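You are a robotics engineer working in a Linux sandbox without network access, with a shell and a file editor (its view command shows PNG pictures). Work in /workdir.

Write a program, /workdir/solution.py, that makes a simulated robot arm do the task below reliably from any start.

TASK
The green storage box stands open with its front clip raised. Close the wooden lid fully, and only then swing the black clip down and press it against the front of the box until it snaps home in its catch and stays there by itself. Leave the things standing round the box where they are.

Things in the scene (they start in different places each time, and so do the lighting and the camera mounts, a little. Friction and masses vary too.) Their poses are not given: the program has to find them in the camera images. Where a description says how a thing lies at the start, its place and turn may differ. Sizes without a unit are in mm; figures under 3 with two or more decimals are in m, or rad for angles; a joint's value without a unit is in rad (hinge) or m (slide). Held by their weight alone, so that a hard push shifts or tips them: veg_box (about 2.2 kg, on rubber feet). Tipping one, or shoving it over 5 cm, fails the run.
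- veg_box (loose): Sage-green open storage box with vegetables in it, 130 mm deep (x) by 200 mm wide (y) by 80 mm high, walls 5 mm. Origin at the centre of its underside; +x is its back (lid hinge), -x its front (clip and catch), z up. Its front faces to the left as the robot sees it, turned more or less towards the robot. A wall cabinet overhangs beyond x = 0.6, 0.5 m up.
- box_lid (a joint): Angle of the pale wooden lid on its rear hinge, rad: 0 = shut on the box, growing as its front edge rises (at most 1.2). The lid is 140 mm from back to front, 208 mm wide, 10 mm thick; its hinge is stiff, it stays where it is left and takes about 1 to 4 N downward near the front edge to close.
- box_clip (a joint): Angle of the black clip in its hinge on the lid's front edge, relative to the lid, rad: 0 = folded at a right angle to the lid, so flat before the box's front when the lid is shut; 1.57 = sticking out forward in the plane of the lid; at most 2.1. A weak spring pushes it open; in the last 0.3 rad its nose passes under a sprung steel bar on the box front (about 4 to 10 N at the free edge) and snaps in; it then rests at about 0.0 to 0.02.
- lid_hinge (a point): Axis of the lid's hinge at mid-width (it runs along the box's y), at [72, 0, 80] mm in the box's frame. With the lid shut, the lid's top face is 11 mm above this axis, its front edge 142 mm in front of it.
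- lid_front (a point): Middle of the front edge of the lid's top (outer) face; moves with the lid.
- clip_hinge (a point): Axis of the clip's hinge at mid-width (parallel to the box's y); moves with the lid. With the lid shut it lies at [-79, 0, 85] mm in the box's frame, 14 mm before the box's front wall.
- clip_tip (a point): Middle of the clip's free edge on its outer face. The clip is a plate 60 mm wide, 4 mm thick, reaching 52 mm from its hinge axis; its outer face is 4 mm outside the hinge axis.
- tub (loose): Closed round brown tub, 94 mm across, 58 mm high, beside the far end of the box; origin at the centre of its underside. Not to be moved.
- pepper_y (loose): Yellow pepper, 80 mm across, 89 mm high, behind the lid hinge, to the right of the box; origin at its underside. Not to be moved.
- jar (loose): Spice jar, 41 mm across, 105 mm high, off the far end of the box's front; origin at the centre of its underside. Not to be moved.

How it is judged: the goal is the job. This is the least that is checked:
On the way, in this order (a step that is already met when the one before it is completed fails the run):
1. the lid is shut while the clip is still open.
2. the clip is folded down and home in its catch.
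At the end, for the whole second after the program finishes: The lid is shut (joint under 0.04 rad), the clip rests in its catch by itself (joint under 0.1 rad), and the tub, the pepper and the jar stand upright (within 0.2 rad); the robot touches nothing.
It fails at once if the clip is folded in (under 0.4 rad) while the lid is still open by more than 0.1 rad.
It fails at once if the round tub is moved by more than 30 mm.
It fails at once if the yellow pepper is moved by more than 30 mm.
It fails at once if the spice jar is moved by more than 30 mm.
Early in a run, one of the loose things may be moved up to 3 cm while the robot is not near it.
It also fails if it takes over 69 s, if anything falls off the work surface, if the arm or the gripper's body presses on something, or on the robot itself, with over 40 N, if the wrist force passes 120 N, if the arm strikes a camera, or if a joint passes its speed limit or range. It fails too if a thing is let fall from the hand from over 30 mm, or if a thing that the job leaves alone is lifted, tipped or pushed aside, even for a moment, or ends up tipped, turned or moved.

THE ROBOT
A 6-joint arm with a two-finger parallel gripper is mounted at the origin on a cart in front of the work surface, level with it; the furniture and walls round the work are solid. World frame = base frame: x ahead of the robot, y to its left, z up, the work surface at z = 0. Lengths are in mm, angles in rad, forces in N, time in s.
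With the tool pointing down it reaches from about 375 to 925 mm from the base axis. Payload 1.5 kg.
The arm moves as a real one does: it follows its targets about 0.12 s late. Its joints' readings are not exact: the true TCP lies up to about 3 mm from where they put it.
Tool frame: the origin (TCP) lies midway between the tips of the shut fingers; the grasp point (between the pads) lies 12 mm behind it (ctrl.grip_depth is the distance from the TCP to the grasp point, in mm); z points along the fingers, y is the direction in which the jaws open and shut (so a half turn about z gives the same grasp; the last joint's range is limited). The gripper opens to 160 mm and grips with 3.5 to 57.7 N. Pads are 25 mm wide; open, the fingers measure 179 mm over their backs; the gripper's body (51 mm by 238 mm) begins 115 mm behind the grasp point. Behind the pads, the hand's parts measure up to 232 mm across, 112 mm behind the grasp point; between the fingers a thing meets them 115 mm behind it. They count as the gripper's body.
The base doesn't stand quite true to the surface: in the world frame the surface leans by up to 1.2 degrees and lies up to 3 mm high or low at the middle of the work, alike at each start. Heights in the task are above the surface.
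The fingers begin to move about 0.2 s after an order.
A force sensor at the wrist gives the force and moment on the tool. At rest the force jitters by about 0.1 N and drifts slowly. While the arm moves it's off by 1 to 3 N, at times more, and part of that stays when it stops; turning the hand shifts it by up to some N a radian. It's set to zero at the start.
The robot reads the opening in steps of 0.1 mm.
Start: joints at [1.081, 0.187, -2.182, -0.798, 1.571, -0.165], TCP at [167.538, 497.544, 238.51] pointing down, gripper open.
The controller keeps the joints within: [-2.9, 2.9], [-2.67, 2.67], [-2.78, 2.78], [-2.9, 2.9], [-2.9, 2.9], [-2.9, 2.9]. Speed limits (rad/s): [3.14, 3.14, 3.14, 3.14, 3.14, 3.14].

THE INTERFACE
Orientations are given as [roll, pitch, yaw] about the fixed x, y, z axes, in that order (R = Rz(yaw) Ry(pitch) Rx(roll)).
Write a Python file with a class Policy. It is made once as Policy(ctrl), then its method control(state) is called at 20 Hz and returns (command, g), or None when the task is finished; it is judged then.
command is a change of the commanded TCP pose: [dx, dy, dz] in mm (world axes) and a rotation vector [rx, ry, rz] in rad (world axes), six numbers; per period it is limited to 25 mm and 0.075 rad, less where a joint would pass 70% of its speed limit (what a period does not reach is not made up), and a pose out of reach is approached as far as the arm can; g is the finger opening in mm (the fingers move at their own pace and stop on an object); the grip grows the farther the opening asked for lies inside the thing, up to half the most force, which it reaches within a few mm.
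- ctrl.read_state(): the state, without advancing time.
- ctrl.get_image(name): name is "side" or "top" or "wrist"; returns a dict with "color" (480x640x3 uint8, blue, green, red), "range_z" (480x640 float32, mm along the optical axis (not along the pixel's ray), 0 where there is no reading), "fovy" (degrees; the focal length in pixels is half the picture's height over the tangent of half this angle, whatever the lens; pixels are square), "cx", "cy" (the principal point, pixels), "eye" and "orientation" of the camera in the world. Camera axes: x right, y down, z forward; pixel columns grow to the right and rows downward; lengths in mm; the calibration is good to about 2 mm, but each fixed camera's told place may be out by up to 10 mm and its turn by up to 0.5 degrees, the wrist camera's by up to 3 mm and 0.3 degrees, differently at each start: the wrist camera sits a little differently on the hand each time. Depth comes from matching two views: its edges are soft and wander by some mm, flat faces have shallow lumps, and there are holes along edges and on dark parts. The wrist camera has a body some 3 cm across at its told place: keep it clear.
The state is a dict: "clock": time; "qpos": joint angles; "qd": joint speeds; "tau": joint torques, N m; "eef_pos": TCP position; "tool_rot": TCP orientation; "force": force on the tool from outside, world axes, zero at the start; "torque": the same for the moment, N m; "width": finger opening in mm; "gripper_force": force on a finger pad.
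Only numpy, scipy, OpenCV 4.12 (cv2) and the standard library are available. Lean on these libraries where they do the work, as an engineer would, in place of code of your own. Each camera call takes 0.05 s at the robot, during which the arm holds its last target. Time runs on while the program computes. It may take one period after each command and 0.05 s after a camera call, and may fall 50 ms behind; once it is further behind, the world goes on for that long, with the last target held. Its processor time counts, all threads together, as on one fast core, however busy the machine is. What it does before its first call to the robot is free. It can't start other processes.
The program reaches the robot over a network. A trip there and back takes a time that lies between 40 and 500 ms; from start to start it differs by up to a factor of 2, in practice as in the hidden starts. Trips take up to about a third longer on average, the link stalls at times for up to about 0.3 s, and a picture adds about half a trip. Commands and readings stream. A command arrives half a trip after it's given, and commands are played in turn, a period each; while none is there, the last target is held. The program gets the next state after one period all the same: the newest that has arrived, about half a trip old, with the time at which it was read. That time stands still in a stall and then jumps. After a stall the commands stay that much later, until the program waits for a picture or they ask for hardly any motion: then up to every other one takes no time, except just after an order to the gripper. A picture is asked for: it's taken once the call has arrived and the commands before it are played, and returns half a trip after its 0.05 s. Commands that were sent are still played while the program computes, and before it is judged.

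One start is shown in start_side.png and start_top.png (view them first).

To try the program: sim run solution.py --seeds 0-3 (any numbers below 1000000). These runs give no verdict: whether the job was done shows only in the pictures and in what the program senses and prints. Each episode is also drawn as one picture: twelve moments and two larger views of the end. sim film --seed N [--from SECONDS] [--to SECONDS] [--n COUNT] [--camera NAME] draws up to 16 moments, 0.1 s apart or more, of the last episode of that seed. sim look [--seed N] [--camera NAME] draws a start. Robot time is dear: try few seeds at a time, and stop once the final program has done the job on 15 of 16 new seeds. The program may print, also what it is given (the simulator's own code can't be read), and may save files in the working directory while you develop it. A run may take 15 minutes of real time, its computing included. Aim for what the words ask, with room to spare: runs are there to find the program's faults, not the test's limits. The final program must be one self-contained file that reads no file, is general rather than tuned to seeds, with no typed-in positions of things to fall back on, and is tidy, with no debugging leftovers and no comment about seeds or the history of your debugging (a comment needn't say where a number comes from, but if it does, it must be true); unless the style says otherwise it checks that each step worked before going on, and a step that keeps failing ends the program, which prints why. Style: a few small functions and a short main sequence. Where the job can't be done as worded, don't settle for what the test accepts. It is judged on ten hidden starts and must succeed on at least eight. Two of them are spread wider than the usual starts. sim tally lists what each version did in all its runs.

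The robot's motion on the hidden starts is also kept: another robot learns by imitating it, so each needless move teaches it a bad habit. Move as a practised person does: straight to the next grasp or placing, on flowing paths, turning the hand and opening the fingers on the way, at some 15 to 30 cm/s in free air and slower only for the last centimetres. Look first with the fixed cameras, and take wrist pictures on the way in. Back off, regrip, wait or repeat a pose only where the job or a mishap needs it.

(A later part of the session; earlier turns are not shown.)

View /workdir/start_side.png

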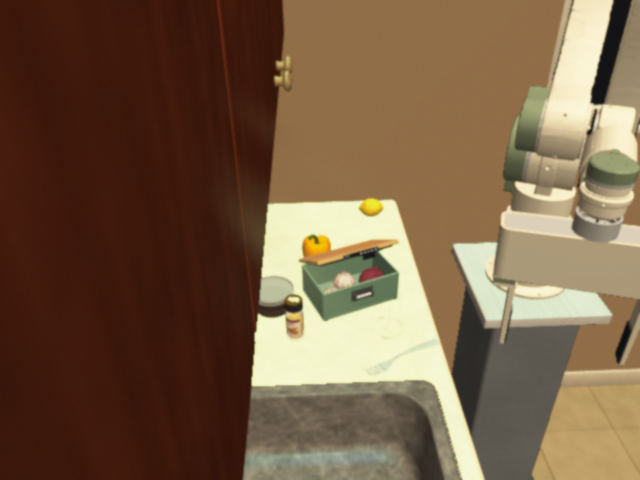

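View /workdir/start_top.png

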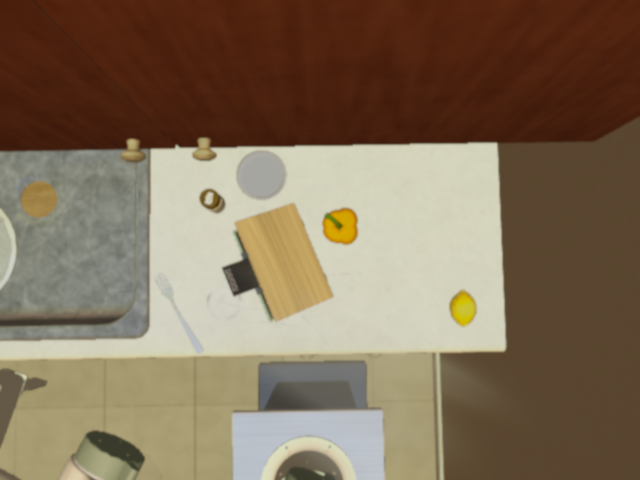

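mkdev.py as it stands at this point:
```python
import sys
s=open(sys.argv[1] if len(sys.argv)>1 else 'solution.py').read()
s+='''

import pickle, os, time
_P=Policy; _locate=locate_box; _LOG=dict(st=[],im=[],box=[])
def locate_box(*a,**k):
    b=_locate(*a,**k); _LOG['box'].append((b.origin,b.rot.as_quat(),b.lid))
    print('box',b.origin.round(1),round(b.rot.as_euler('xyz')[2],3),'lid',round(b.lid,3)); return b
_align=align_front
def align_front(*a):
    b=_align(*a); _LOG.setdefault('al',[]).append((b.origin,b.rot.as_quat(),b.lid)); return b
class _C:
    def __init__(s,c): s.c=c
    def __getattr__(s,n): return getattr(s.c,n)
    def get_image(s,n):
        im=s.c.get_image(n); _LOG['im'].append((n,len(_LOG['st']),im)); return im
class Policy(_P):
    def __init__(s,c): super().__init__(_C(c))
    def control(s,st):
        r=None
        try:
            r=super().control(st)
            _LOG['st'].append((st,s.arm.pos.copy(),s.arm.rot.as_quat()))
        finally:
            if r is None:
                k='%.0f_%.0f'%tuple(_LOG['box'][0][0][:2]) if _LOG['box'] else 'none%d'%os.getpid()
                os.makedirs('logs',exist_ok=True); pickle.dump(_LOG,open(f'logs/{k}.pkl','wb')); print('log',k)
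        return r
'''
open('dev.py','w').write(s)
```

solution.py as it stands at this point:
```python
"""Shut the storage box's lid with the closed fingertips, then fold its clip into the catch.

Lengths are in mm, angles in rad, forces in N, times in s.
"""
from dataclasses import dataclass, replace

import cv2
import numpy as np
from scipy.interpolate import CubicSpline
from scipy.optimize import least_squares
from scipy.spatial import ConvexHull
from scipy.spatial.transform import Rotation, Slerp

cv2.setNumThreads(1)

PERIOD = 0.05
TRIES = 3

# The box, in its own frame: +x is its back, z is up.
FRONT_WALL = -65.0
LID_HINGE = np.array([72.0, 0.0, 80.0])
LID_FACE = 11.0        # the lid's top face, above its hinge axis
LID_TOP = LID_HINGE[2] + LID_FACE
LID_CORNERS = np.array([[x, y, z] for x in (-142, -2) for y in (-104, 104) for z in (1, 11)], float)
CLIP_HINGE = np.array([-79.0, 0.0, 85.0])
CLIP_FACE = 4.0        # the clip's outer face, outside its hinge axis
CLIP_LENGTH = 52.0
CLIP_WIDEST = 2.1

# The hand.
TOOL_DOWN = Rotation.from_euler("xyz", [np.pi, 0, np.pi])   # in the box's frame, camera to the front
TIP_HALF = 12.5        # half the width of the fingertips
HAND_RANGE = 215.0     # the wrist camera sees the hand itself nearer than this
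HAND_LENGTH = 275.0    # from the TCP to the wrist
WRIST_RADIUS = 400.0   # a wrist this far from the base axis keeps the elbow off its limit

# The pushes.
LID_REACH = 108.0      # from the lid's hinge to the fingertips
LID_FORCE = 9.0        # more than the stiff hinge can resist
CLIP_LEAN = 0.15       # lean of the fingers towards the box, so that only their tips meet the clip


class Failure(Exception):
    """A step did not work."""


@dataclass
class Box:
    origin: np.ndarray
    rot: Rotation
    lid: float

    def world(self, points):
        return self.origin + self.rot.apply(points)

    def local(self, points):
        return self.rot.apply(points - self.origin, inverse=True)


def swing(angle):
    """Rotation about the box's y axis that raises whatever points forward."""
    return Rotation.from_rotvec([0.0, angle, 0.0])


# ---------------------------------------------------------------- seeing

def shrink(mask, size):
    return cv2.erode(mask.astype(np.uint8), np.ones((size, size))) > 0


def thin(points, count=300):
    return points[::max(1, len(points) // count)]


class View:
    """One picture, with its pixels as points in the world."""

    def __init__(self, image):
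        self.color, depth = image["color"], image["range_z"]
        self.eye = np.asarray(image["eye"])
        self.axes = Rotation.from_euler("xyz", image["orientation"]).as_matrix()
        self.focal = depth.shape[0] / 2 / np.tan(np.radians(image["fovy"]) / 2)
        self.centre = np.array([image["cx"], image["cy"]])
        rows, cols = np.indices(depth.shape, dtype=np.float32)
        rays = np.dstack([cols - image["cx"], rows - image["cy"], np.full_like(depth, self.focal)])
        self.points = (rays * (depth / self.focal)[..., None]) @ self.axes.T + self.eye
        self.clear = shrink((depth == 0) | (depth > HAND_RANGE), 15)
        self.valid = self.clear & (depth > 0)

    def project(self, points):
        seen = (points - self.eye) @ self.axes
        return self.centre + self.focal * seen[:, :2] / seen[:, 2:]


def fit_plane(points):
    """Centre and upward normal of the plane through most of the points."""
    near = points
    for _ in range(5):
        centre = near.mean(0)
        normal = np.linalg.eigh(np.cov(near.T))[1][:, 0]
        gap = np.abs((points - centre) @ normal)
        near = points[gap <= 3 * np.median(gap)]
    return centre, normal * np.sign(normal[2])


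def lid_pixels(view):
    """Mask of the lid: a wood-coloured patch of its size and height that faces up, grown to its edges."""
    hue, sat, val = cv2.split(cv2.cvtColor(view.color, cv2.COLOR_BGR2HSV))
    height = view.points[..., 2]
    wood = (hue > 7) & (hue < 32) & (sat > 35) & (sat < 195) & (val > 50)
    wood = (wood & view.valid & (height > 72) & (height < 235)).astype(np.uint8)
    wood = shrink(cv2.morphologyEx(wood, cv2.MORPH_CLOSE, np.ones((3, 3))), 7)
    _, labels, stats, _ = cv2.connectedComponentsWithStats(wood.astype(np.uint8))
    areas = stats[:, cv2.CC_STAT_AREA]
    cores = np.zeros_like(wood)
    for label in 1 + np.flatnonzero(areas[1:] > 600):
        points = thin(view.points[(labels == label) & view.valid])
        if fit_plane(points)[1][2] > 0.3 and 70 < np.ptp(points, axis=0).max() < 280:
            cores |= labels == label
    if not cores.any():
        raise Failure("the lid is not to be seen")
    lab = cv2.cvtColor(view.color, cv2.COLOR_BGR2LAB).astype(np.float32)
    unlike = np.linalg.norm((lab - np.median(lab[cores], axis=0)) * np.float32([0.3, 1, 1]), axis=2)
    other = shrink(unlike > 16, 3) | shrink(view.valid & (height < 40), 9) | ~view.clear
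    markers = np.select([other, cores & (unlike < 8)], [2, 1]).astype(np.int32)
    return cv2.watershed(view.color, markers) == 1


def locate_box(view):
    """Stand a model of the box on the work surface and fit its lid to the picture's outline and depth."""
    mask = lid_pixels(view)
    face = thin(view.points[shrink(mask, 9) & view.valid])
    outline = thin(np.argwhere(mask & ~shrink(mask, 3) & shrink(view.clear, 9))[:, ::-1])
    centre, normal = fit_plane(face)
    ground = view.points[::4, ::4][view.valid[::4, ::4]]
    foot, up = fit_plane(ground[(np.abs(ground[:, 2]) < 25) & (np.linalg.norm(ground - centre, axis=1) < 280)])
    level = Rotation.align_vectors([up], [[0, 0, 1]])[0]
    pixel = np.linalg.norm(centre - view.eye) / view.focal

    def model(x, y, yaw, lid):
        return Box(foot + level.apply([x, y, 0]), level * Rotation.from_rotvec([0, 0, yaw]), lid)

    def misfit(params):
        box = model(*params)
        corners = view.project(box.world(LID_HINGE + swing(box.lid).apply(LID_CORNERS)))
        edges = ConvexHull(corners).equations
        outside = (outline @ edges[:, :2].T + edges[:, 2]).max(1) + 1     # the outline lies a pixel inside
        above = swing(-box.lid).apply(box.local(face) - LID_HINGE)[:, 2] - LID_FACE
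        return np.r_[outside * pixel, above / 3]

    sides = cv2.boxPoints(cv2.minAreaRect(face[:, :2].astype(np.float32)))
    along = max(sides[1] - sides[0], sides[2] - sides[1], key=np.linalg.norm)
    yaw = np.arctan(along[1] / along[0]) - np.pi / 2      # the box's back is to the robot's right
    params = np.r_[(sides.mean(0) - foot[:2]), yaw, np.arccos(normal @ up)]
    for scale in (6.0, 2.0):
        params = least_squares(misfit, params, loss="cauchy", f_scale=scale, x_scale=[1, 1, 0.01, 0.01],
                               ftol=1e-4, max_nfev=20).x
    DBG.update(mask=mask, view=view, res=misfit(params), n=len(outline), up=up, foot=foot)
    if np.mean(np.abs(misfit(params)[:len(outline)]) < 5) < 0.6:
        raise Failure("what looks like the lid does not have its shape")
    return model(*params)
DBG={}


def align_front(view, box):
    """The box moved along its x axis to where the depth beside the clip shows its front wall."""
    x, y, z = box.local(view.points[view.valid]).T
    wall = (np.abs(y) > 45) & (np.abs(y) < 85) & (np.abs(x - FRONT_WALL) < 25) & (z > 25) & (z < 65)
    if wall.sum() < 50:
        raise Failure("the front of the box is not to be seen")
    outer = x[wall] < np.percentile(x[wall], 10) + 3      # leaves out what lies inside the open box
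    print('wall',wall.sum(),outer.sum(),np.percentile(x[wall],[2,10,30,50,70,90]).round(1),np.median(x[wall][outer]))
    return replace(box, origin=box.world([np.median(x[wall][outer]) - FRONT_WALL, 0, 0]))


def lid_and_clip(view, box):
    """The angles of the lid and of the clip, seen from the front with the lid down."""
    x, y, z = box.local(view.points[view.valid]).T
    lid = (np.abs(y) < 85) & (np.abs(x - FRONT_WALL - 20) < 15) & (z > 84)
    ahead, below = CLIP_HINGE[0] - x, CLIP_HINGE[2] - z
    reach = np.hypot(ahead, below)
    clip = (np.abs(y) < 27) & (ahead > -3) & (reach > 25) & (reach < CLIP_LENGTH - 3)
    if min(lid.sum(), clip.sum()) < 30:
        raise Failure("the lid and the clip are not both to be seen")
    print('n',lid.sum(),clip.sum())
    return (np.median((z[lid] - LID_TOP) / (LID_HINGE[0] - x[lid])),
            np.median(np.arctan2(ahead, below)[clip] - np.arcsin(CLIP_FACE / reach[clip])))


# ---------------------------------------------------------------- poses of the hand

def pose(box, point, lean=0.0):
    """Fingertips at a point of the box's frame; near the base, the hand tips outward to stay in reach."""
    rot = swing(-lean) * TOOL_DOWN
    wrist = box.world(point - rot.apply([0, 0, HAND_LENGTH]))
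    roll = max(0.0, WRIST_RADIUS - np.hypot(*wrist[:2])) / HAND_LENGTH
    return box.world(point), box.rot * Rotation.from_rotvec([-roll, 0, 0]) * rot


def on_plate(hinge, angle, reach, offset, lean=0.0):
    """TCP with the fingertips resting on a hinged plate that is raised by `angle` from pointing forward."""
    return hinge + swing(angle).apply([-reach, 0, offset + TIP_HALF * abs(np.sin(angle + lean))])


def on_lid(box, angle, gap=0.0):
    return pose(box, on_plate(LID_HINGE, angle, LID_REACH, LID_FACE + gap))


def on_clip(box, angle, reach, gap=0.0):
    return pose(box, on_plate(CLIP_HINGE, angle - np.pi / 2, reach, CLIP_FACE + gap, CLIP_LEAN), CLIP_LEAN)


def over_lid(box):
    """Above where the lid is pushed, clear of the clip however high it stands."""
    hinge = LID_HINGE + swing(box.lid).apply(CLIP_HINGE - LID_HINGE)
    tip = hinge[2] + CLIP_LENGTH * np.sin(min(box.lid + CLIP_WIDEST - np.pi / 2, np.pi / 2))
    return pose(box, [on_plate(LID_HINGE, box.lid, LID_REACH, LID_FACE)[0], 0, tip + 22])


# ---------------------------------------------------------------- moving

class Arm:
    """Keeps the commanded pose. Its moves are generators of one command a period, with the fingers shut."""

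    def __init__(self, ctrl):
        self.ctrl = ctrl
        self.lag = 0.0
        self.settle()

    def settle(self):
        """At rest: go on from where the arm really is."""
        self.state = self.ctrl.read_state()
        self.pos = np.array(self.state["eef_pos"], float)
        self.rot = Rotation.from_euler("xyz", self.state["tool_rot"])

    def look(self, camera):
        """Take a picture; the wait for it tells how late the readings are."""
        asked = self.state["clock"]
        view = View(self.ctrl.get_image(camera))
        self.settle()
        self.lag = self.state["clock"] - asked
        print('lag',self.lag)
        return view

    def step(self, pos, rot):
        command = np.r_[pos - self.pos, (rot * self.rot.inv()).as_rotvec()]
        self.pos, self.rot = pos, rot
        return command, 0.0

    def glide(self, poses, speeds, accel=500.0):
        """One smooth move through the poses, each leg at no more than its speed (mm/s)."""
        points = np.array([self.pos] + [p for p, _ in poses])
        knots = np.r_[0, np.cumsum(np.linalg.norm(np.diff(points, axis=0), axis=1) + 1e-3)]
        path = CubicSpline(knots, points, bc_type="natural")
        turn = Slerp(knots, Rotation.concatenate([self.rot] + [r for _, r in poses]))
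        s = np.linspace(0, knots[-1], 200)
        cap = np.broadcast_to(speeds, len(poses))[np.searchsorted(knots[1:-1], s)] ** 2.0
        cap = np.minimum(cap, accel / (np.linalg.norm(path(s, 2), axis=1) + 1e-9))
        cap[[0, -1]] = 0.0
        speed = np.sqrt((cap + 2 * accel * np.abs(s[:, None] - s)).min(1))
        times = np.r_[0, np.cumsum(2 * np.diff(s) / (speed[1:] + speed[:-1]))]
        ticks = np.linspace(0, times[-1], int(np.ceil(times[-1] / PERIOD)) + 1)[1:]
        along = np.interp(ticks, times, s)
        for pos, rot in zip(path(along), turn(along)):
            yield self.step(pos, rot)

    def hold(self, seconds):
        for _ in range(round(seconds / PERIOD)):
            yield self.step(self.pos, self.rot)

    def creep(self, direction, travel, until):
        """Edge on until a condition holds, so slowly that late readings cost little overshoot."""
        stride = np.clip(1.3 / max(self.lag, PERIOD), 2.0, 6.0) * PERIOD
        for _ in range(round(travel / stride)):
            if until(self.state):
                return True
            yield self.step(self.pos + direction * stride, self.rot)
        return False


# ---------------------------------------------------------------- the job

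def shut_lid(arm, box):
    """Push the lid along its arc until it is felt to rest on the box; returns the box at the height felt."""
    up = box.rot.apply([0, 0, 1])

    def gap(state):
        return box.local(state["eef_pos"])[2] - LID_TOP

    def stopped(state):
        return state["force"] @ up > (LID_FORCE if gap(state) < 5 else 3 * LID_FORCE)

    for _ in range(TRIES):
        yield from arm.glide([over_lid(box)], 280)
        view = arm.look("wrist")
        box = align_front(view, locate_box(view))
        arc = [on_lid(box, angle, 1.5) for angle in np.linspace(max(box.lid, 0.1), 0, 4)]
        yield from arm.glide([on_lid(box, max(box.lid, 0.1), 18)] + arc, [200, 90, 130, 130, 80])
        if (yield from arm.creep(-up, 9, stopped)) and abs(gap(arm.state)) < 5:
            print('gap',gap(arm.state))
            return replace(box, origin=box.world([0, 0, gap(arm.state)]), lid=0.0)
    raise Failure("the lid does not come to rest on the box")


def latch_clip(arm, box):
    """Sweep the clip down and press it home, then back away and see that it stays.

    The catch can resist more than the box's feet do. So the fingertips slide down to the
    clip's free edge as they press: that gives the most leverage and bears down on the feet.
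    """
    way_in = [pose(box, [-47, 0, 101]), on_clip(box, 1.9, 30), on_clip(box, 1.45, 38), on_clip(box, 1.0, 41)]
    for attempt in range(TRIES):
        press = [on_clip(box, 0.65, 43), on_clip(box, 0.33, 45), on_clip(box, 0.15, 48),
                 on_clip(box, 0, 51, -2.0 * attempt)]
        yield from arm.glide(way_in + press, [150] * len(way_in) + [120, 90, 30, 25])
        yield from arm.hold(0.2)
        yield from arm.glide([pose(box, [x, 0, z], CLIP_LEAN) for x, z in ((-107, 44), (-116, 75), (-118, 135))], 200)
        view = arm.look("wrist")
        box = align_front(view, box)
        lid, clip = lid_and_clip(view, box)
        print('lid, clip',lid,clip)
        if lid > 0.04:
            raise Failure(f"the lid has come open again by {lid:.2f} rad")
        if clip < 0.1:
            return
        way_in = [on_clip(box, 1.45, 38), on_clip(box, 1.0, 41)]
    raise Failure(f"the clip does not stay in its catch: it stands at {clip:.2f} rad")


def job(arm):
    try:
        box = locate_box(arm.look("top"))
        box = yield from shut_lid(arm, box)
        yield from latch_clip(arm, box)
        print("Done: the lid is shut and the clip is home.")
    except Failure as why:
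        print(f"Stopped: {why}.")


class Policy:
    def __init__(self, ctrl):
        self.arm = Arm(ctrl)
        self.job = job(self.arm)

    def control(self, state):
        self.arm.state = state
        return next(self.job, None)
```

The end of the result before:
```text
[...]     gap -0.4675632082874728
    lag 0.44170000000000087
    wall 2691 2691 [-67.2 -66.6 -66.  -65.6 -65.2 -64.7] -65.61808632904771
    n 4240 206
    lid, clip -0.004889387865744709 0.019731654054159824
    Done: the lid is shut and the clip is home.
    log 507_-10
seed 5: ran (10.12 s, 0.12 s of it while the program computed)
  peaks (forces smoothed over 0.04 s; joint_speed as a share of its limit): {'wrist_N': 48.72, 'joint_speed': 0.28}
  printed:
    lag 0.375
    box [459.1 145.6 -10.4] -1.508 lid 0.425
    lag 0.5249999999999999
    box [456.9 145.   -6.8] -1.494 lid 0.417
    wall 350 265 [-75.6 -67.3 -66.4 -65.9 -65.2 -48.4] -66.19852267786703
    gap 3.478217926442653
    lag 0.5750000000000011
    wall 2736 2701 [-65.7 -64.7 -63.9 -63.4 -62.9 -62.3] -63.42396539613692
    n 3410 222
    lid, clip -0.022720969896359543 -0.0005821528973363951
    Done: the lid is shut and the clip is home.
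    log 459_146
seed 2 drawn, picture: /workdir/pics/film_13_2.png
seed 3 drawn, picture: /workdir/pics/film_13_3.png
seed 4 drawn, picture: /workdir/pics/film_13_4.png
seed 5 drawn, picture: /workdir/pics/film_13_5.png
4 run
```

```bash
cd /workdir; cat > hand.py <<'E'
import pickle,numpy as np,cv2,solution as S
from scipy.spatial.transform import Rotation as R
np.set_printoptions(precision=1,suppress=True)
img=np.full((1000,1400,3),255,'u1')
cols=[(0,0,0),(255,0,0),(0,160,0),(0,0,255),(200,0,200),(0,170,200)]
for k,c in zip(('480_-39','452_104','450_36','483_-80','507_-10','459_146'),cols):
    L=pickle.load(open(f'logs/{k}.pkl','rb')); n,i,im=L['im'][1]; st=L['st'][i+1][0]
    v=S.View(im); m=(im['range_z']>0)&(im['range_z']<215); m=S.shrink(m,5)
    T=R.from_euler('xyz',st['tool_rot']); P=T.inv().apply(v.points[m]-st['eef_pos']); print(k,T.inv().apply(v.eye-st['eef_pos']))
    P=P[::3]; s=5
    for sel,x0 in((abs(P[:,1])<20,200),(abs(P[:,1])>30,800)):
        u=(P[sel,0]*s+x0).astype(int); w=(P[sel,2]*s+950).astype(int); ok=(u>=0)&(u<1400)&(w>=0)&(w<1000); img[w[ok],u[ok]]=c
    # contact with the clip at home
    o,q,l=L.get('al',L['box'][1:])[0]; b=S.Box(o,R.from_quat(q),l)
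    X=np.array([np.r_[b.local(s['eef_pos']),b.rot.inv().apply(s['force'])] for s,_,_ in L['st']]); X=X[X[:,2]<56]
    print('  x',X[:,0][2:]);print('  Fx',X[:,3][2:]);print('  Fz',X[:,5][2:])
cv2.imwrite('a.png',img)
E
python3 hand.py
```

View /workdir/a.png

```text
480_-39 [  68.8  -11.2 -198.7]
  x [-109.2 -107.6 -107.  -106.8 -106.7 -106.7 -106.4 -103.8 -100.7  -99.6
  -98.2  -97.5  -97.4  -97.1  -97.   -96.9  -96.9  -96.9  -96.9  -96.9
  -96.9  -96.9  -97.2  -97.3  -97.8 -100.5 -102.5 -108.8]
  Fx [ 0.  -0.8 -2.2 -4.5 -7.1 -9.3 -9.3 -3.8 -0.6 -0.1 -0.2 -2.8 -4.6 -6.5
 -8.  -9.1 -9.5 -9.4 -9.4 -9.4 -9.2 -9.3 -6.1 -3.8  1.2  0.5  0.4 -0.5]
  Fz [ 0.   0.2  2.1  6.2  9.3 10.2 12.1  4.9  1.2  0.6 -0.3  1.7  3.1  5.6
  6.6  7.7  8.1  8.   8.   7.8  7.8  7.3 -3.  -3.3 -1.3 -1.3 -0.7 -1.1]
452_104 [  69.2   -9.6 -198.9]
  x [-111.2 -111.  -110.7 -110.1 -106.2 -104.9 -103.1 -102.7 -102.5 -102.2
 -102.1 -101.9 -101.8 -101.7 -101.5 -101.5 -101.4 -101.4 -101.4 -101.4
 -101.4 -101.4 -101.5 -101.9 -101.6 -101.7 -102.8 -107.6]
  Fx [ -3.7  -8.3 -10.1  -9.3  -1.6  -1.7  -0.2  -2.8  -4.9  -8.1 -10.3 -11.9
 -13.2 -15.6 -16.7 -18.1 -18.7 -19.  -18.8 -19.  -18.9 -18.9 -16.8 -12.6
  -6.1  -1.4   1.   -0.7]
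  Fz [ 4.9 13.1 14.1  9.   2.3  1.   0.3  2.1  4.8  7.8  9.8 11.4 13.  14.9
 15.6 17.3 16.9 17.  16.8 17.  16.8 16.6 11.9 -0.  -5.3 -2.   0.1 -0.7]
450_36 [  69.4  -10.3 -198.7]
  x [-108.7 -107.9 -107.5 -107.2 -107.1 -107.1 -107.1 -102.7 -100.4  -99.5
  -98.7  -98.1  -97.9  -97.8  -97.7  -97.7  -97.7  -97.7  -97.7  -97.7
  -98.1  -98.3 -100.4 -104.1 -107.5]
  Fx [ -0.2  -0.5  -3.5  -6.3  -8.9 -10.1 -12.2  -2.1   0.2  -0.2   0.2  -3.2
  -4.7  -6.7  -7.5  -7.8  -7.7  -7.6  -7.8  -6.8  -3.2   0.1   0.6  -0.1
  -0.4]
  Fz [ 0.5  0.7  5.   9.2 12.4 14.2 17.3  2.8  0.5  0.5  0.4  2.8  4.3  6.3
  6.9  7.6  7.4  7.3  7.1  4.  -2.1 -1.4 -0.6 -0.2 -0.3]
483_-80 [  69.7   -9.6 -198.9]
  x [-110.4 -108.7 -107.3 -106.  -105.7 -105.5 -105.4 -105.  -102.  -100.8
  -99.6  -98.6  -97.1  -96.3  -96.2  -96.   -96.   -96.   -96.   -96.
  -96.3  -97.   -99.5 -104.2 -107.8 -109.4]
  Fx [ -0.1  -0.2  -0.9  -0.3  -4.   -6.9 -10.1 -10.   -2.4  -2.   -1.8  -0.9
  -0.3  -2.2  -3.   -4.5  -4.8  -5.   -5.3  -4.8  -1.3   1.    0.5   0.1
  -0.6  -0.1]
  Fz [-0.5 -0.5  0.3  1.3  5.7  9.9 13.3 10.   2.7  1.4  0.9  0.3 -0.6  1.2
  2.1  3.6  3.9  3.8  3.8  1.5 -2.4 -0.7 -0.7 -1.2 -1.1 -1.3]
507_-10 [  69.   -11.  -198.6]
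  x [-109.9 -108.5 -106.9 -106.  -105.  -104.9 -104.7 -104.6 -104.7 -103.5
 -100.7  -98.3  -97.1  -96.1  -95.4  -95.3  -95.3  -95.3  -95.3  -96.1
  -98.7 -102.2 -105.3 -109.2 -111.4]
  Fx [-0.  -0.  -0.8 -0.6 -1.7 -3.6 -6.1 -7.2 -9.6 -7.9 -2.3 -0.7 -0.4  0.1
 -0.4 -1.7 -2.  -1.7 -0.9  0.8  0.9  0.2 -0.1 -0.8 -0.2]
  Fz [ 0.8  0.5  0.6  0.6  2.8  6.   9.8 11.8 15.5  8.3  3.   1.3  0.2  0.2
  0.5  1.9  2.2  1.8 -0.2  0.2 -0.7 -0.3 -0.1 -0.5 -0.6]
459_146 [  68.5  -11.  -198.8]
  x [-107.5 -106.8 -106.  -104.9 -104.1 -103.7 -103.6 -103.4 -103.3 -103.3
 -103.3 -103.3  -99.9  -98.2  -94.8  -94.8  -94.6  -94.9  -95.   -94.9
  -96.6 -100.1 -103.7 -107.4 -110.4]
  Fx [  0.2  -0.   -0.2  -0.3  -0.7  -2.4  -4.   -5.1  -6.2  -7.8  -8.7 -10.
  -3.1  -1.2   0.7  -0.    0.4  -0.   -0.2   1.2   0.7   0.7  -0.   -0.1
   0.1]
  Fz [ 0.6  0.7  0.6  0.4  0.2  3.6  5.9  8.1  9.9 12.3 13.4 16.   4.7  2.7
 -0.6 -0.3 -0.2  0.2 -0.1 -0.6 -1.  -1.3 -0.7 -1.1 -0.7]
```

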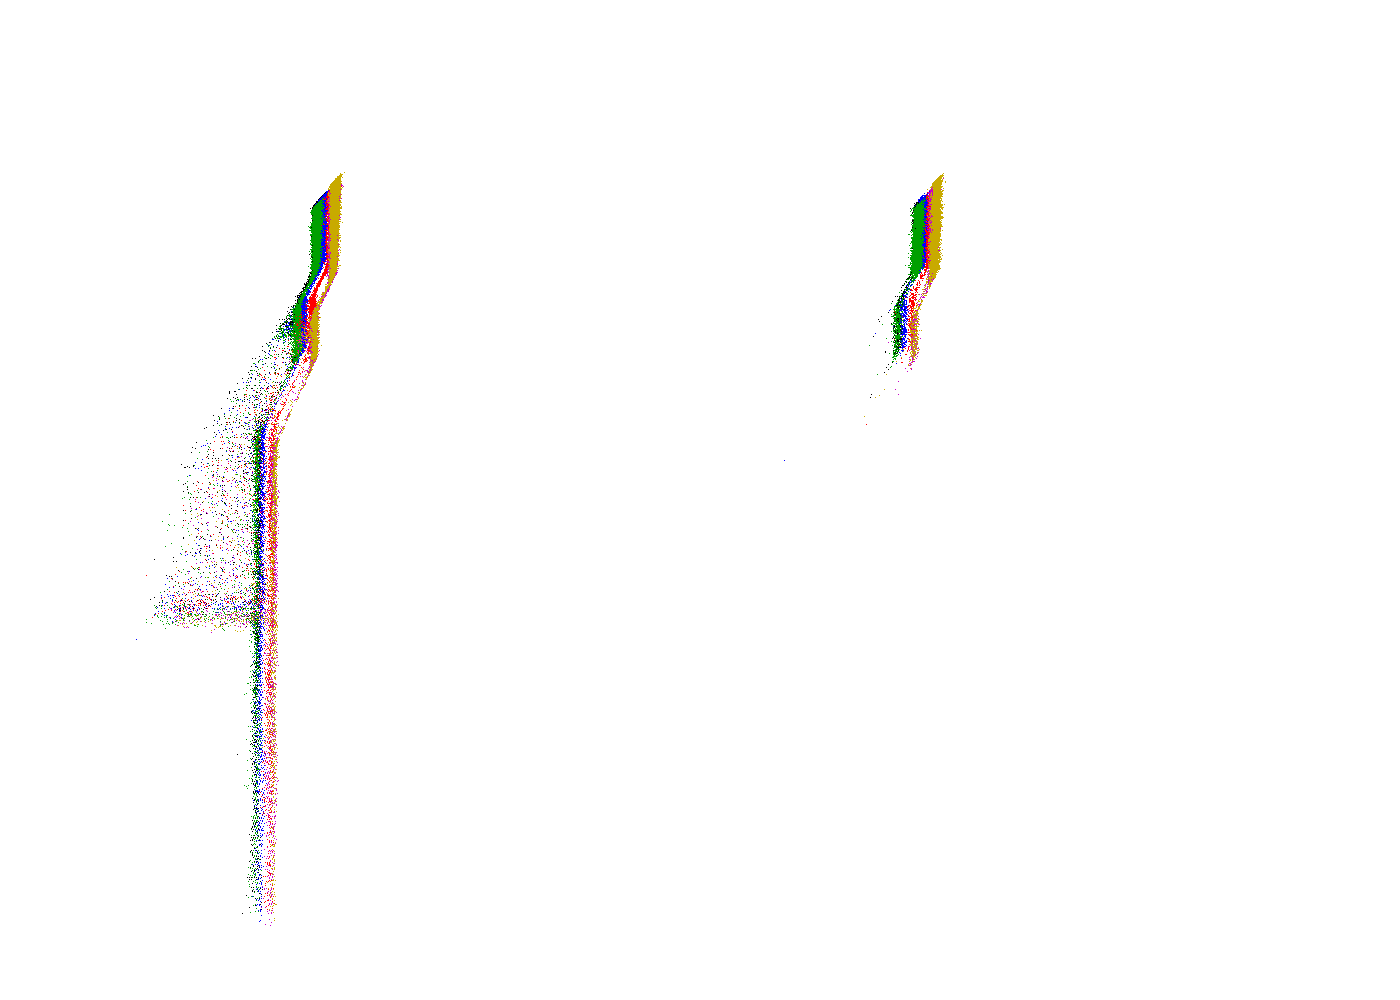

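```bash
cd /workdir; python3 - <<'E'
import pickle,numpy as np,solution as S
from scipy.spatial.transform import Rotation as R
np.set_printoptions(precision=1,suppress=True)
d=pickle.load(open('data/s0.pkl','rb')); T=R.from_euler('xyz',d['state']['tool_rot']); print(T.inv().apply(d['wrist']['eye']-d['state']['eef_pos']))
for k,home in zip(('480_-39','452_104','450_36','483_-80','507_-10','459_146'),(-98.5,-97.5,-98.5,-96.6,-95.6,-94.3)):
    L=pickle.load(open(f'logs/{k}.pkl','rb'))
    for n,i,im in L['im'][1:]:
        st=L['st'][min(i+1,len(L['st'])-1)]
        v=S.View(im); m=(im['range_z']>0)&(im['range_z']<215)
        a,_,dn=R.from_quat(st[2]).inv().apply(v.points[m]-v.eye).T; f=(dn>140)&(dn<185)
        print(k,home,f.sum(),np.percentile(a[f],[25,50,75]))
E
```

```text
[  66.3   -9.4 -198.4]
480_-39 -98.5 1840 [-58.3 -57.7 -57.3]
480_-39 -98.5 1856 [-58.5 -57.8 -57.4]
452_104 -97.5 1946 [-57.8 -57.2 -56.8]
452_104 -97.5 1930 [-57.9 -57.2 -56.9]
450_36 -98.5 1903 [-59.1 -58.4 -58. ]
450_36 -98.5 1977 [-59.3 -58.5 -58. ]
483_-80 -96.6 1889 [-56.5 -55.9 -55.6]
483_-80 -96.6 1735 [-56.7 -56.  -55.6]
507_-10 -95.6 1833 [-55.3 -54.8 -54.3]
507_-10 -95.6 1774 [-55.6 -54.7 -54.2]
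459_146 -94.3 1751 [-54.8 -54.1 -53.7]
459_146 -94.3 1796 [-54.4 -53.7 -53.2]
```

```bash
cd /workdir; python3 - <<'E'
s=open('solution.py').read()
def rep(a,b):
    global s
    assert s.count(a)==1,(a,s.count(a)); s=s.replace(a,b)
rep("HAND_LENGTH =","FINGERS_BEHIND = 55.0  # along the tool's x axis, from the wrist camera back to the fingers\nHAND_LENGTH =")
rep("""        self.valid = self.clear & (depth > 0)
""","""        self.valid = self.clear & (depth > 0)
        self.hand = (depth > 0) & (depth < HAND_RANGE)

    def align_fingers(self, tool):
        \"\"\"Take out the wrist camera's fore-and-aft mounting error, which shows in where it sees the fingers.\"\"\"
        ahead, _, along = tool.apply(self.points[self.hand] - self.eye, inverse=True).T
        fingers = ahead[(along > 140) & (along < 185)]
        if len(fingers) > 100:
            error = tool.apply([np.clip(np.median(fingers) + FINGERS_BEHIND, -5, 5), 0, 0])
            print('camerr',np.median(fingers) + FINGERS_BEHIND)
            self.eye, self.points = self.eye - error, self.points - error
""")
a=s.index("    def look("); b=s.index("    def step(")
s=s[:a]+'''    def look(self, camera, measure):
        """Measure something in a new picture; the wait for it tells how late the readings are."""
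        for _ in range(TRIES):
            asked = self.state["clock"]
            view = View(self.ctrl.get_image(camera))
            self.settle()
            self.lag = self.state["clock"] - asked
            print('lag',self.lag)
            if camera == "wrist":
                view.align_fingers(self.rot)
            try:
                return measure(view)
            except Failure as why:
                trouble = why
        raise Failure(f"in the {camera} camera, {trouble}")

'''+s[b:]
rep('''        view = arm.look("wrist")
        box = align_front(view, locate_box(view))
''','''        box = arm.look("wrist", lambda view: align_front(view, locate_box(view)))
''')
rep('locate_box(arm.look("top"))','arm.look("top", locate_box)')
rep('''        view = arm.look("wrist")
        box = align_front(view, box)
        lid, clip = lid_and_clip(view, box)
        print('lid, clip',lid,clip)
        if lid > 0.04:
            raise Failure(f"the lid has come open again by {lid:.2f} rad")
''','''        box, clip = arm.look("wrist", lambda view: inspect_front(view, box))
        print('lid, clip',box.lid,clip)
        if box.lid > 0.04:
            raise Failure(f"the lid has come open again by {box.lid:.2f} rad")
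''')
rep('''def lid_and_clip(view, box):
    """The angles of the lid and of the clip, seen from the front with the lid down."""
''','''def inspect_front(view, box):
    """With the lid down: the box, its place and lid measured anew, and the angle of its clip."""
    box = align_front(view, box)
''')
rep('''    print('n',lid.sum(),clip.sum())
    return (np.median((z[lid] - LID_TOP) / (LID_HINGE[0] - x[lid])),
            np.median(np.arctan2(ahead, below)[clip] - np.arcsin(CLIP_FACE / reach[clip])))
''','''    lid_angle = np.median((z[lid] - LID_TOP) / (LID_HINGE[0] - x[lid]))
    clip_angle = np.median(np.arctan2(ahead, below)[clip] - np.arcsin(CLIP_FACE / reach[clip]))
    return replace(box, lid=lid_angle), clip_angle
''')
rep("[:len(outline)]) < 5)","[:len(outline)]) < 7)")
rep('''    """Above where the lid is pushed, clear of the clip however high it stands."""''','''    """Over the lid's front, clear of the clip however high it stands, with the front wall in view."""''')
rep("[on_plate(LID_HINGE, box.lid, LID_REACH, LID_FACE)[0], 0, tip + 22]","[-25, 0, tip + 22]")
rep("1.3 / max","1.7 / max"); rep("angle, 1.5) for","angle, 3) for"); rep("arm.creep(-up, 9,","arm.creep(-up, 12,")
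rep("gap(state) < 5 else","gap(state) < HEIGHT_ERROR else"); rep("abs(gap(arm.state)) < 5","abs(gap(arm.state)) < HEIGHT_ERROR")
rep("CLIP_LEAN = 0.15","HEIGHT_ERROR = 7.0     # how far from where it was seen the shut lid may be felt\nCLIP_LEAN = 0.15")
rep("""[on_clip(box, 0.65, 43), on_clip(box, 0.33, 45), on_clip(box, 0.15, 48),
                 on_clip(box, 0, 51, -2.0 * attempt)]""","""[on_clip(box, 0.65, 44), on_clip(box, 0.33, 47), on_clip(box, 0.13, 51.5),
                 on_clip(box, 0, 52, -1.5 * (1 + attempt))]""")
open('solution.py','w').write(s)
E
cat > summ.py <<'E'
import pickle,sys,numpy as np,solution as S
from scipy.spatial.transform import Rotation as R
np.set_printoptions(precision=1,suppress=True,linewidth=200)
for k in sys.argv[1:]:
    L=pickle.load(open(f'logs/{k}.pkl','rb')); o,q,l=L['al'][0]; b=S.Box(o,R.from_quat(q),l)
    X=np.array([np.r_[b.local(s['eef_pos']),b.rot.inv().apply(s['force'])] for s,_,_ in L['st']]); Q=np.array([s['qpos'] for s,_,_ in L['st']])
    C=X[X[:,2]<52]; bar=C[C[:,0]<-100]; j=bar[:,3].argmin(); home=C[C[:,0]>-100]
    A=[b.local(a[0]).round(1)[0] for a in L['al'][1:]]
    print(k,'lidF %.0f'%X[X[:,2]>80,5].max(),'snap at',bar[j,[0,2]],'F',bar[j,3:],'home x %.1f z %.1f Fx %.1f'%(home[:,0].max(),home[:,2].min(),home[:,3].min()),'box slid',*A,'q3min %.2f'%Q[:,2].min(),'top-wrist',(L['box'][0][0]-o)[:2])
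E
python3 mkdev.py; sim run dev.py --seeds 5-9 | tee out.txt; python3 summ.py $(awk '$1=="log"{print $2}' out.txt)
```

```text
seed 5: ran (10.27 s, 0.14 s of it while the program computed)
  peaks (forces smoothed over 0.04 s; joint_speed as a share of its limit): {'wrist_N': 33.39, 'joint_speed': 0.27}
  printed:
    lag 0.375
    box [459.1 145.6 -10.4] -1.508 lid 0.425
    lag 0.5333000000000001
    camerr 0.8753414478852406
    box [457.  143.4  -6.9] -1.491 lid 0.412
    wall 467 347 [-68.8 -68.1 -67.3 -66.5 -65.9 -46.8] -66.912883630634
    gap 3.6972946533043967
    lag 0.5665999999999993
    camerr 1.1107028826953211
    wall 2707 2642 [-65.1 -64.4 -63.7 -63.2 -62.7 -61.9] -63.216610870022585
    lid, clip -0.023043444966418504 -0.0036125976816991368
    Done: the lid is shut and the clip is home.
    log 459_146
seed 6: ran (12.52 s, 0.13 s of it while the program computed)
  peaks (forces smoothed over 0.04 s; joint_speed as a share of its limit): {'wrist_N': 24.54, 'joint_speed': 0.32}
  printed:
    lag 0.425
    box [441.2  57.6  -4.1] -1.303 lid 0.322
    lag 0.8167
    camerr -1.407016207779499
    box [443.   61.2  -2.9] -1.301 lid 0.314
    wall 429 300 [-73.  -67.5 -65.6 -65.1 -64.5 -54.4] -65.50830101098929
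    gap -0.4354379972950255
    lag 0.6917000000000009
    camerr -1.4921650066865482
    wall 2819 2819 [-67.  -66.3 -65.8 -65.4 -65.1 -64.6] -65.42916387683847
    lid, clip 0.010418130797265236 0.002988177280376793
    Done: the lid is shut and the clip is home.
    log 441_58
seed 7: ran (10.76 s, 0.13 s of it while the program computed)
  peaks (forces smoothed over 0.04 s; joint_speed as a share of its limit): {'wrist_N': 26.93, 'joint_speed': 0.26}
  printed:
    lag 0.2667
    box [432.  105.5  -6.4] -1.66 lid 0.617
    lag 0.3999999999999999
    camerr -1.3834054320234088
    box [430.7 106.3  -3.7] -1.656 lid 0.61
    wall 528 237 [-67.5 -64.8 -63.9 -58.4 -43.1 -41. ] -64.15468061276543
    gap 0.5529621741208928
    lag 0.4082999999999988
    camerr -1.1803866353216037
    wall 2724 2724 [-67.  -66.1 -65.5 -65.2 -64.9 -64.5] -65.24064803497991
    lid, clip 0.0008266455720474825 0.014868331971694591
    Done: the lid is shut and the clip is home.
    log 432_105
seed 8: ran (11.92 s, 0.13 s of it while the program computed)
  peaks (forces smoothed over 0.04 s; joint_speed as a share of its limit): {'wrist_N': 22.37, 'joint_speed': 0.38}
  printed:
    lag 0.3583
    box [465.1  98.6   2.5] -1.006 lid 0.392
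    lag 0.6666999999999996
    camerr -1.460473736536521
    box [466.5 103.9  -2.1] -1.003 lid 0.366
    wall 509 300 [-70.  -67.6 -67.  -66.  -60.2 -54. ] -67.00226596071664
    gap -0.8234079589279872
    lag 0.5084
    camerr -1.5370849500970962
    wall 2774 2772 [-66.2 -65.6 -65.2 -64.8 -64.5 -63.9] -64.81628066218028
    lid, clip 0.0072767365789761255 0.0057910916786032
    Done: the lid is shut and the clip is home.
    log 465_99
seed 9: ran (11.62 s, 0.12 s of it while the program computed)
  peaks (forces smoothed over 0.04 s; joint_speed as a share of its limit): {'wrist_N': 28.47, 'joint_speed': 0.36}
  printed:
    lag 0.2833
    box [488.2 -33.4   5.1] -1.012 lid 0.424
    lag 0.40000000000000036
    camerr -0.710138397406098
    box [482.5 -36.5  -1.1] -1.004 lid 0.38
    wall 559 401 [-68.6 -67.6 -67.1 -66.4 -65.4 -53.7] -66.95079845160399
    gap -2.654077561122861
    lag 0.3999999999999986
    camerr -0.6111026625757603
    wall 2744 2743 [-66.7 -66.2 -65.6 -65.3 -64.9 -64.3] -65.27388532381092
    lid, clip 0.014000435293545423 0.0024016480284429764
    Done: the lid is shut and the clip is home.
    log 488_-33
seed 5 drawn, picture: /workdir/pics/film_18_5.png
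seed 6 drawn, picture: /workdir/pics/film_18_6.png
seed 7 drawn, picture: /workdir/pics/film_18_7.png
seed 8 drawn, picture: /workdir/pics/film_18_8.png
seed 9 drawn, picture: /workdir/pics/film_18_9.png
5 run
459_146 lidF 30 snap at [-104.5   40.4] F [-9.8 -5.5 14.8] home x -94.3 z 36.7 Fx -2.1 box slid 1.8 q3min -2.44 top-wrist [2.2 0.3]
441_58 lidF 23 snap at [-105.1   37.1] F [-8.7 -4.2 14.2] home x -94.9 z 32.3 Fx -5.4 box slid -0.4 q3min -2.58 top-wrist [-1.7 -4. ]
432_105 lidF 25 snap at [-106.   38.] F [-9.6 -3.8 13. ] home x -95.4 z 33.7 Fx -5.1 box slid -0.2 q3min -2.54 top-wrist [ 1.4 -0. ]
465_99 lidF 21 snap at [-104.8   37.4] F [-9.3 -3.9 15.6] home x -94.5 z 32.1 Fx -5.2 box slid 0.2 q3min -2.57 top-wrist [-0.4 -7. ]
488_-33 lidF 26 snap at [-104.5   35.6] F [-8.9 -2.9 12.3] home x -94.1 z 30.2 Fx -4.5 box slid -0.3 q3min -2.69 top-wrist [6.8 1.4]
```

```bash
cd /workdir; python3 - <<'E'
s=open('solution.py').read()
s=s.replace("WRIST_RADIUS = 400.0","WRIST_RADIUS = 470.0")
s=s.replace("    for _ in range(TRIES):\n        yield from arm.glide([over_lid","    for k in range(TRIES):\n        yield from arm.glide([over_lid").replace("angle, 3) for","angle, 3 if k else 20) for")
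s=s.replace("on_clip(box, 0.13, 51.5),\n                 on_clip(box, 0, 52, -1.5 * (1 + attempt))]","on_clip(box, 0.13 if attempt else .3, 51.5),\n                 on_clip(box, 0 if attempt else .26, 52, -1.5 * (1 + attempt))]")
open('mishap.py','w').write(s)
E
python3 mkdev.py mishap.py; sim run dev.py --seeds 6 | tee out.txt;  python3 summ.py $(awk '$1=="log"{print $2}' out.txt); cp $(grep -o '/workdir/pics.*png' out.txt) a.png
```

View /workdir/a.png

```text
seed 6: ran (24.27 s, 0.12 s of it while the program computed)
  peaks (forces smoothed over 0.04 s; joint_speed as a share of its limit): {'wrist_N': 25.19, 'joint_speed': 0.32}
  printed:
    lag 0.425
    box [441.2  57.6  -4.1] -1.303 lid 0.322
    lag 0.8249999999999997
    camerr -1.2257328283334346
    box [443.   61.1  -3.2] -1.301 lid 0.313
    wall 416 268 [-75.  -67.8 -66.  -65.4 -60.5 -54.4] -65.92530645580067
    lag 0.7415999999999983
    camerr -1.3746814658863542
    box [443.2  61.8  -3.1] -1.301 lid 0.057
    wall 141 29 [-81.2 -79.6 -73.6 -67.9 -66.3 -65.4] -79.57118218002306
    gap 0.3284752702808049
    lag 0.666599999999999
    camerr -1.126548234537303
    wall 2888 2887 [-52.  -51.2 -50.6 -50.2 -49.9 -49.4] -50.22322303447271
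    lid, clip 0.004822129648747832 0.5395911735576882
    lag 0.6667000000000023
    camerr -1.360800557001113
    wall 2859 2852 [-67.3 -66.6 -66.  -65.6 -65.1 -64.6] -65.57228209355293
    lid, clip 0.0041570636175523295 0.021329633631259552
    Done: the lid is shut and the clip is home.
    log 441_58
seed 6 drawn, picture: /workdir/pics/film_19_6.png
1 run
441_58 lidF 24 snap at [-104.9   37.4] F [-10.9  -4.4  16.3] home x -94.5 z 33.3 Fx -7.5 box slid -14.3 0.5 -0.1 q3min -2.49 top-wrist [-1.6 -4.3]
```

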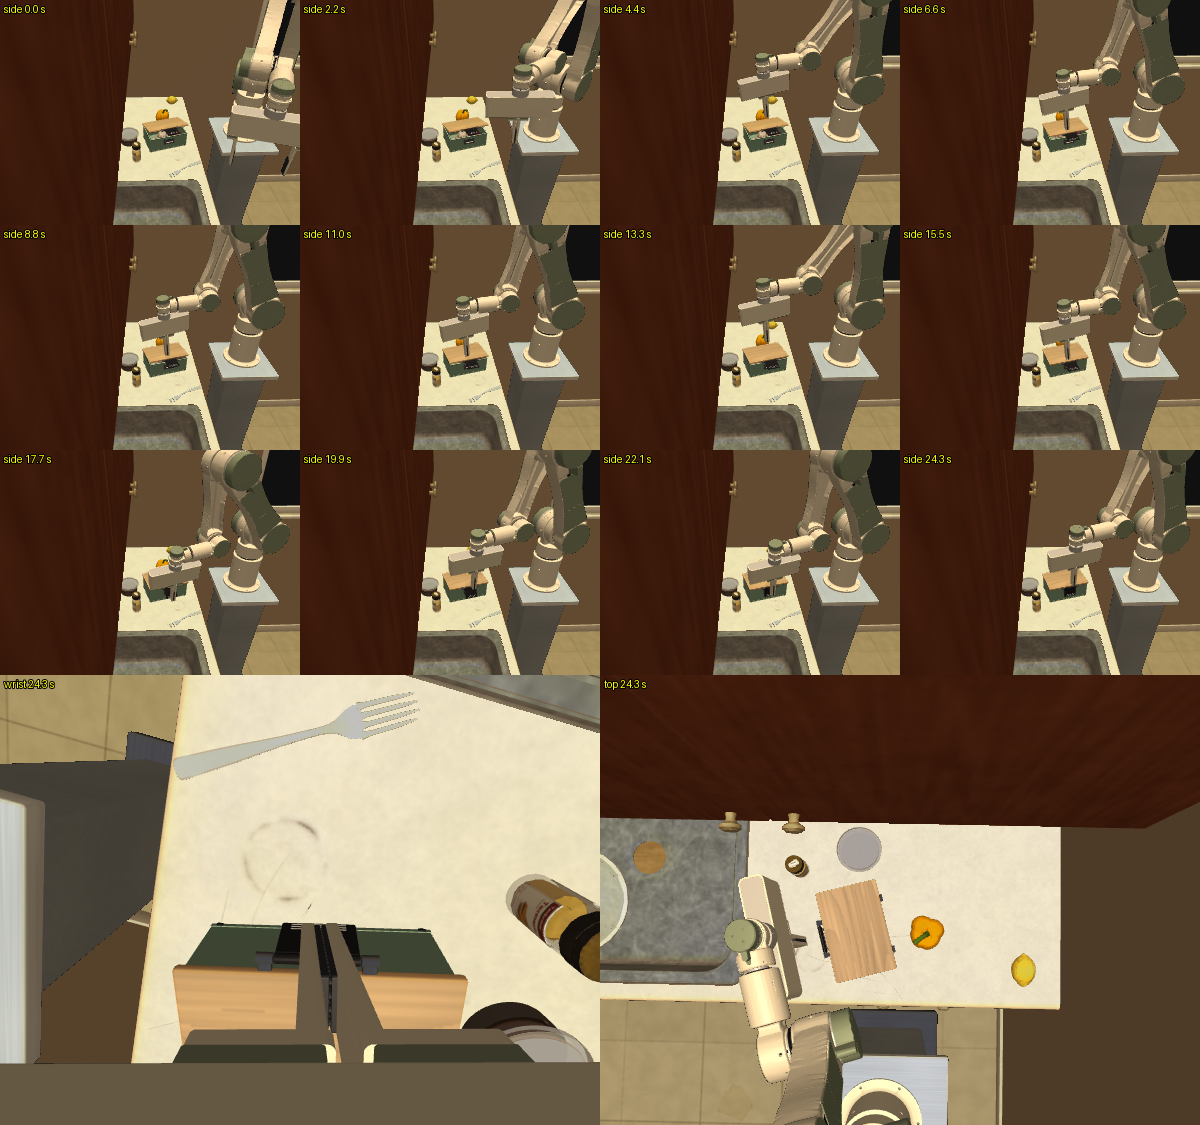

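```bash
cd /workdir; python3 - <<'E'
import re
s=open('solution.py').read()
a=s.index("    wall = (np.abs(y) > 45)"); b=s.index("def inspect_front")
s=s[:a]+'''    shifts = x[(np.abs(y) > 50) & (np.abs(y) < 90) & (z > 20) & (z < 65)] - FRONT_WALL
    bands = np.abs(shifts - np.arange(-15, 15, 0.5)[:, None]) < 1.25
    wall = shifts[bands[bands.sum(1).argmax()]]       # the densest band, as stray points lie round it
    if len(wall) < 30:
        raise Failure("the front of the box is not to be seen")
    print('wall',len(wall),np.median(wall).round(1),np.histogram(shifts,np.arange(-15,16,2.5))[0])
    return replace(box, origin=box.world([np.median(wall), 0, 0]))


'''+s[b:]
open('solution.py','w').write(s)
E
python3 - <<'E'
import pickle,glob,numpy as np,solution as S
for f in sorted(glob.glob('logs/*')):
    L=pickle.load(open(f,'rb'))
    for n,i,im in L['im'][1:3 if '441_58' in f else 2]:
        v=S.View(im); b=S.locate_box(v); r=S.DBG['res'][:S.DBG['n']]; print(f,'lid %.2f inl %.2f'%(b.lid,(abs(r)<7).mean()),end=' '); b=S.align_front(v,b)
    print('      end:',end=' '); S.align_front(S.View(L['im'][-1][2]),b)
E
```

```text
logs/432_105.pkl lid 0.61 inl 1.00 wall 278 0.7 [  0   0   1   2   4  43 237   8  48  40  29   2]
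      end: wall 2932 -0.3 [   0    0    0    0    6 2031 1076    0    0    0    0    0]
logs/441_58.pkl lid 0.31 inl 1.00 wall 298 -0.7 [  0   0   0   2  21 277  29  27  49  35  53  26]
logs/441_58.pkl lid 0.06 inl 1.00 wall 84 -0.8 [ 9  7  9  8 32 82  4  0  0  0  0  0]
      end: wall 2984 0.4 [   0    0    0    0    0  790 2422    6    0    0    0    0]
logs/450_36.pkl lid 0.60 inl 1.00 wall 130 -0.0 [ 3  2  3  1  0 78 76 20 62 41 13  3]
      end: wall 2588 0.4 [   0    0    0    0    0  941 2133   42    0    0    0    0]
logs/452_104.pkl lid 0.32 inl 1.00 wall 572 -5.4 [  0   0   0 424 165   0  15  31  21  26  28  35]
      end: wall 2774 1.5 [   0    0    0    0    0   22 2669  292    0    0    0    0]
logs/459_146.pkl lid 0.41 inl 1.00 wall 354 -1.9 [  0   0   0   2 123 263   0  25  21  25  19   5]
      end: wall 2549 1.5 [   0    0    0    0    0   89 2501  470    0    0    0    0]
logs/465_99.pkl lid 0.37 inl 1.00 wall 307 -2.0 [  0   0   0   0  71 263  52  32  36  58  45  27]
      end: wall 2963 0.3 [   0    0    0    0    0 1133 2076    2    0    0    0    0]
logs/480_-39.pkl lid 0.57 inl 1.00 wall 190 0.7 [  0   0   1   2   3  15 187   2  40  82  23   1]
      end: wall 2939 -0.6 [   0    0    0    0    6 2500  508    0    0    0    0    0]
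logs/483_-80.pkl lid 0.37 inl 1.00 wall 189 -3.3 [  0   3   1  28 175  30  17  13  22  23  70   0]
      end: wall 2855 -1.1 [   0    0    0    0   92 2888  118    0    0    0    0    0]
logs/488_-33.pkl lid 0.38 inl 1.00 wall 374 -2.1 [  0   0   0   0 109 308   1  36  48  39  20  10]
      end: wall 2961 -0.4 [   0    0    0    0    0 2138 1115    0    0    0    0    0]
logs/507_-10.pkl lid 0.61 inl 1.00 wall 228 1.4 [  3   2   2   3   1   1 232   0  63  64  31   3]
      end: wall 2828 -0.6 [   0    0    0    1   12 2378  674    0    0    0    0    0]
```

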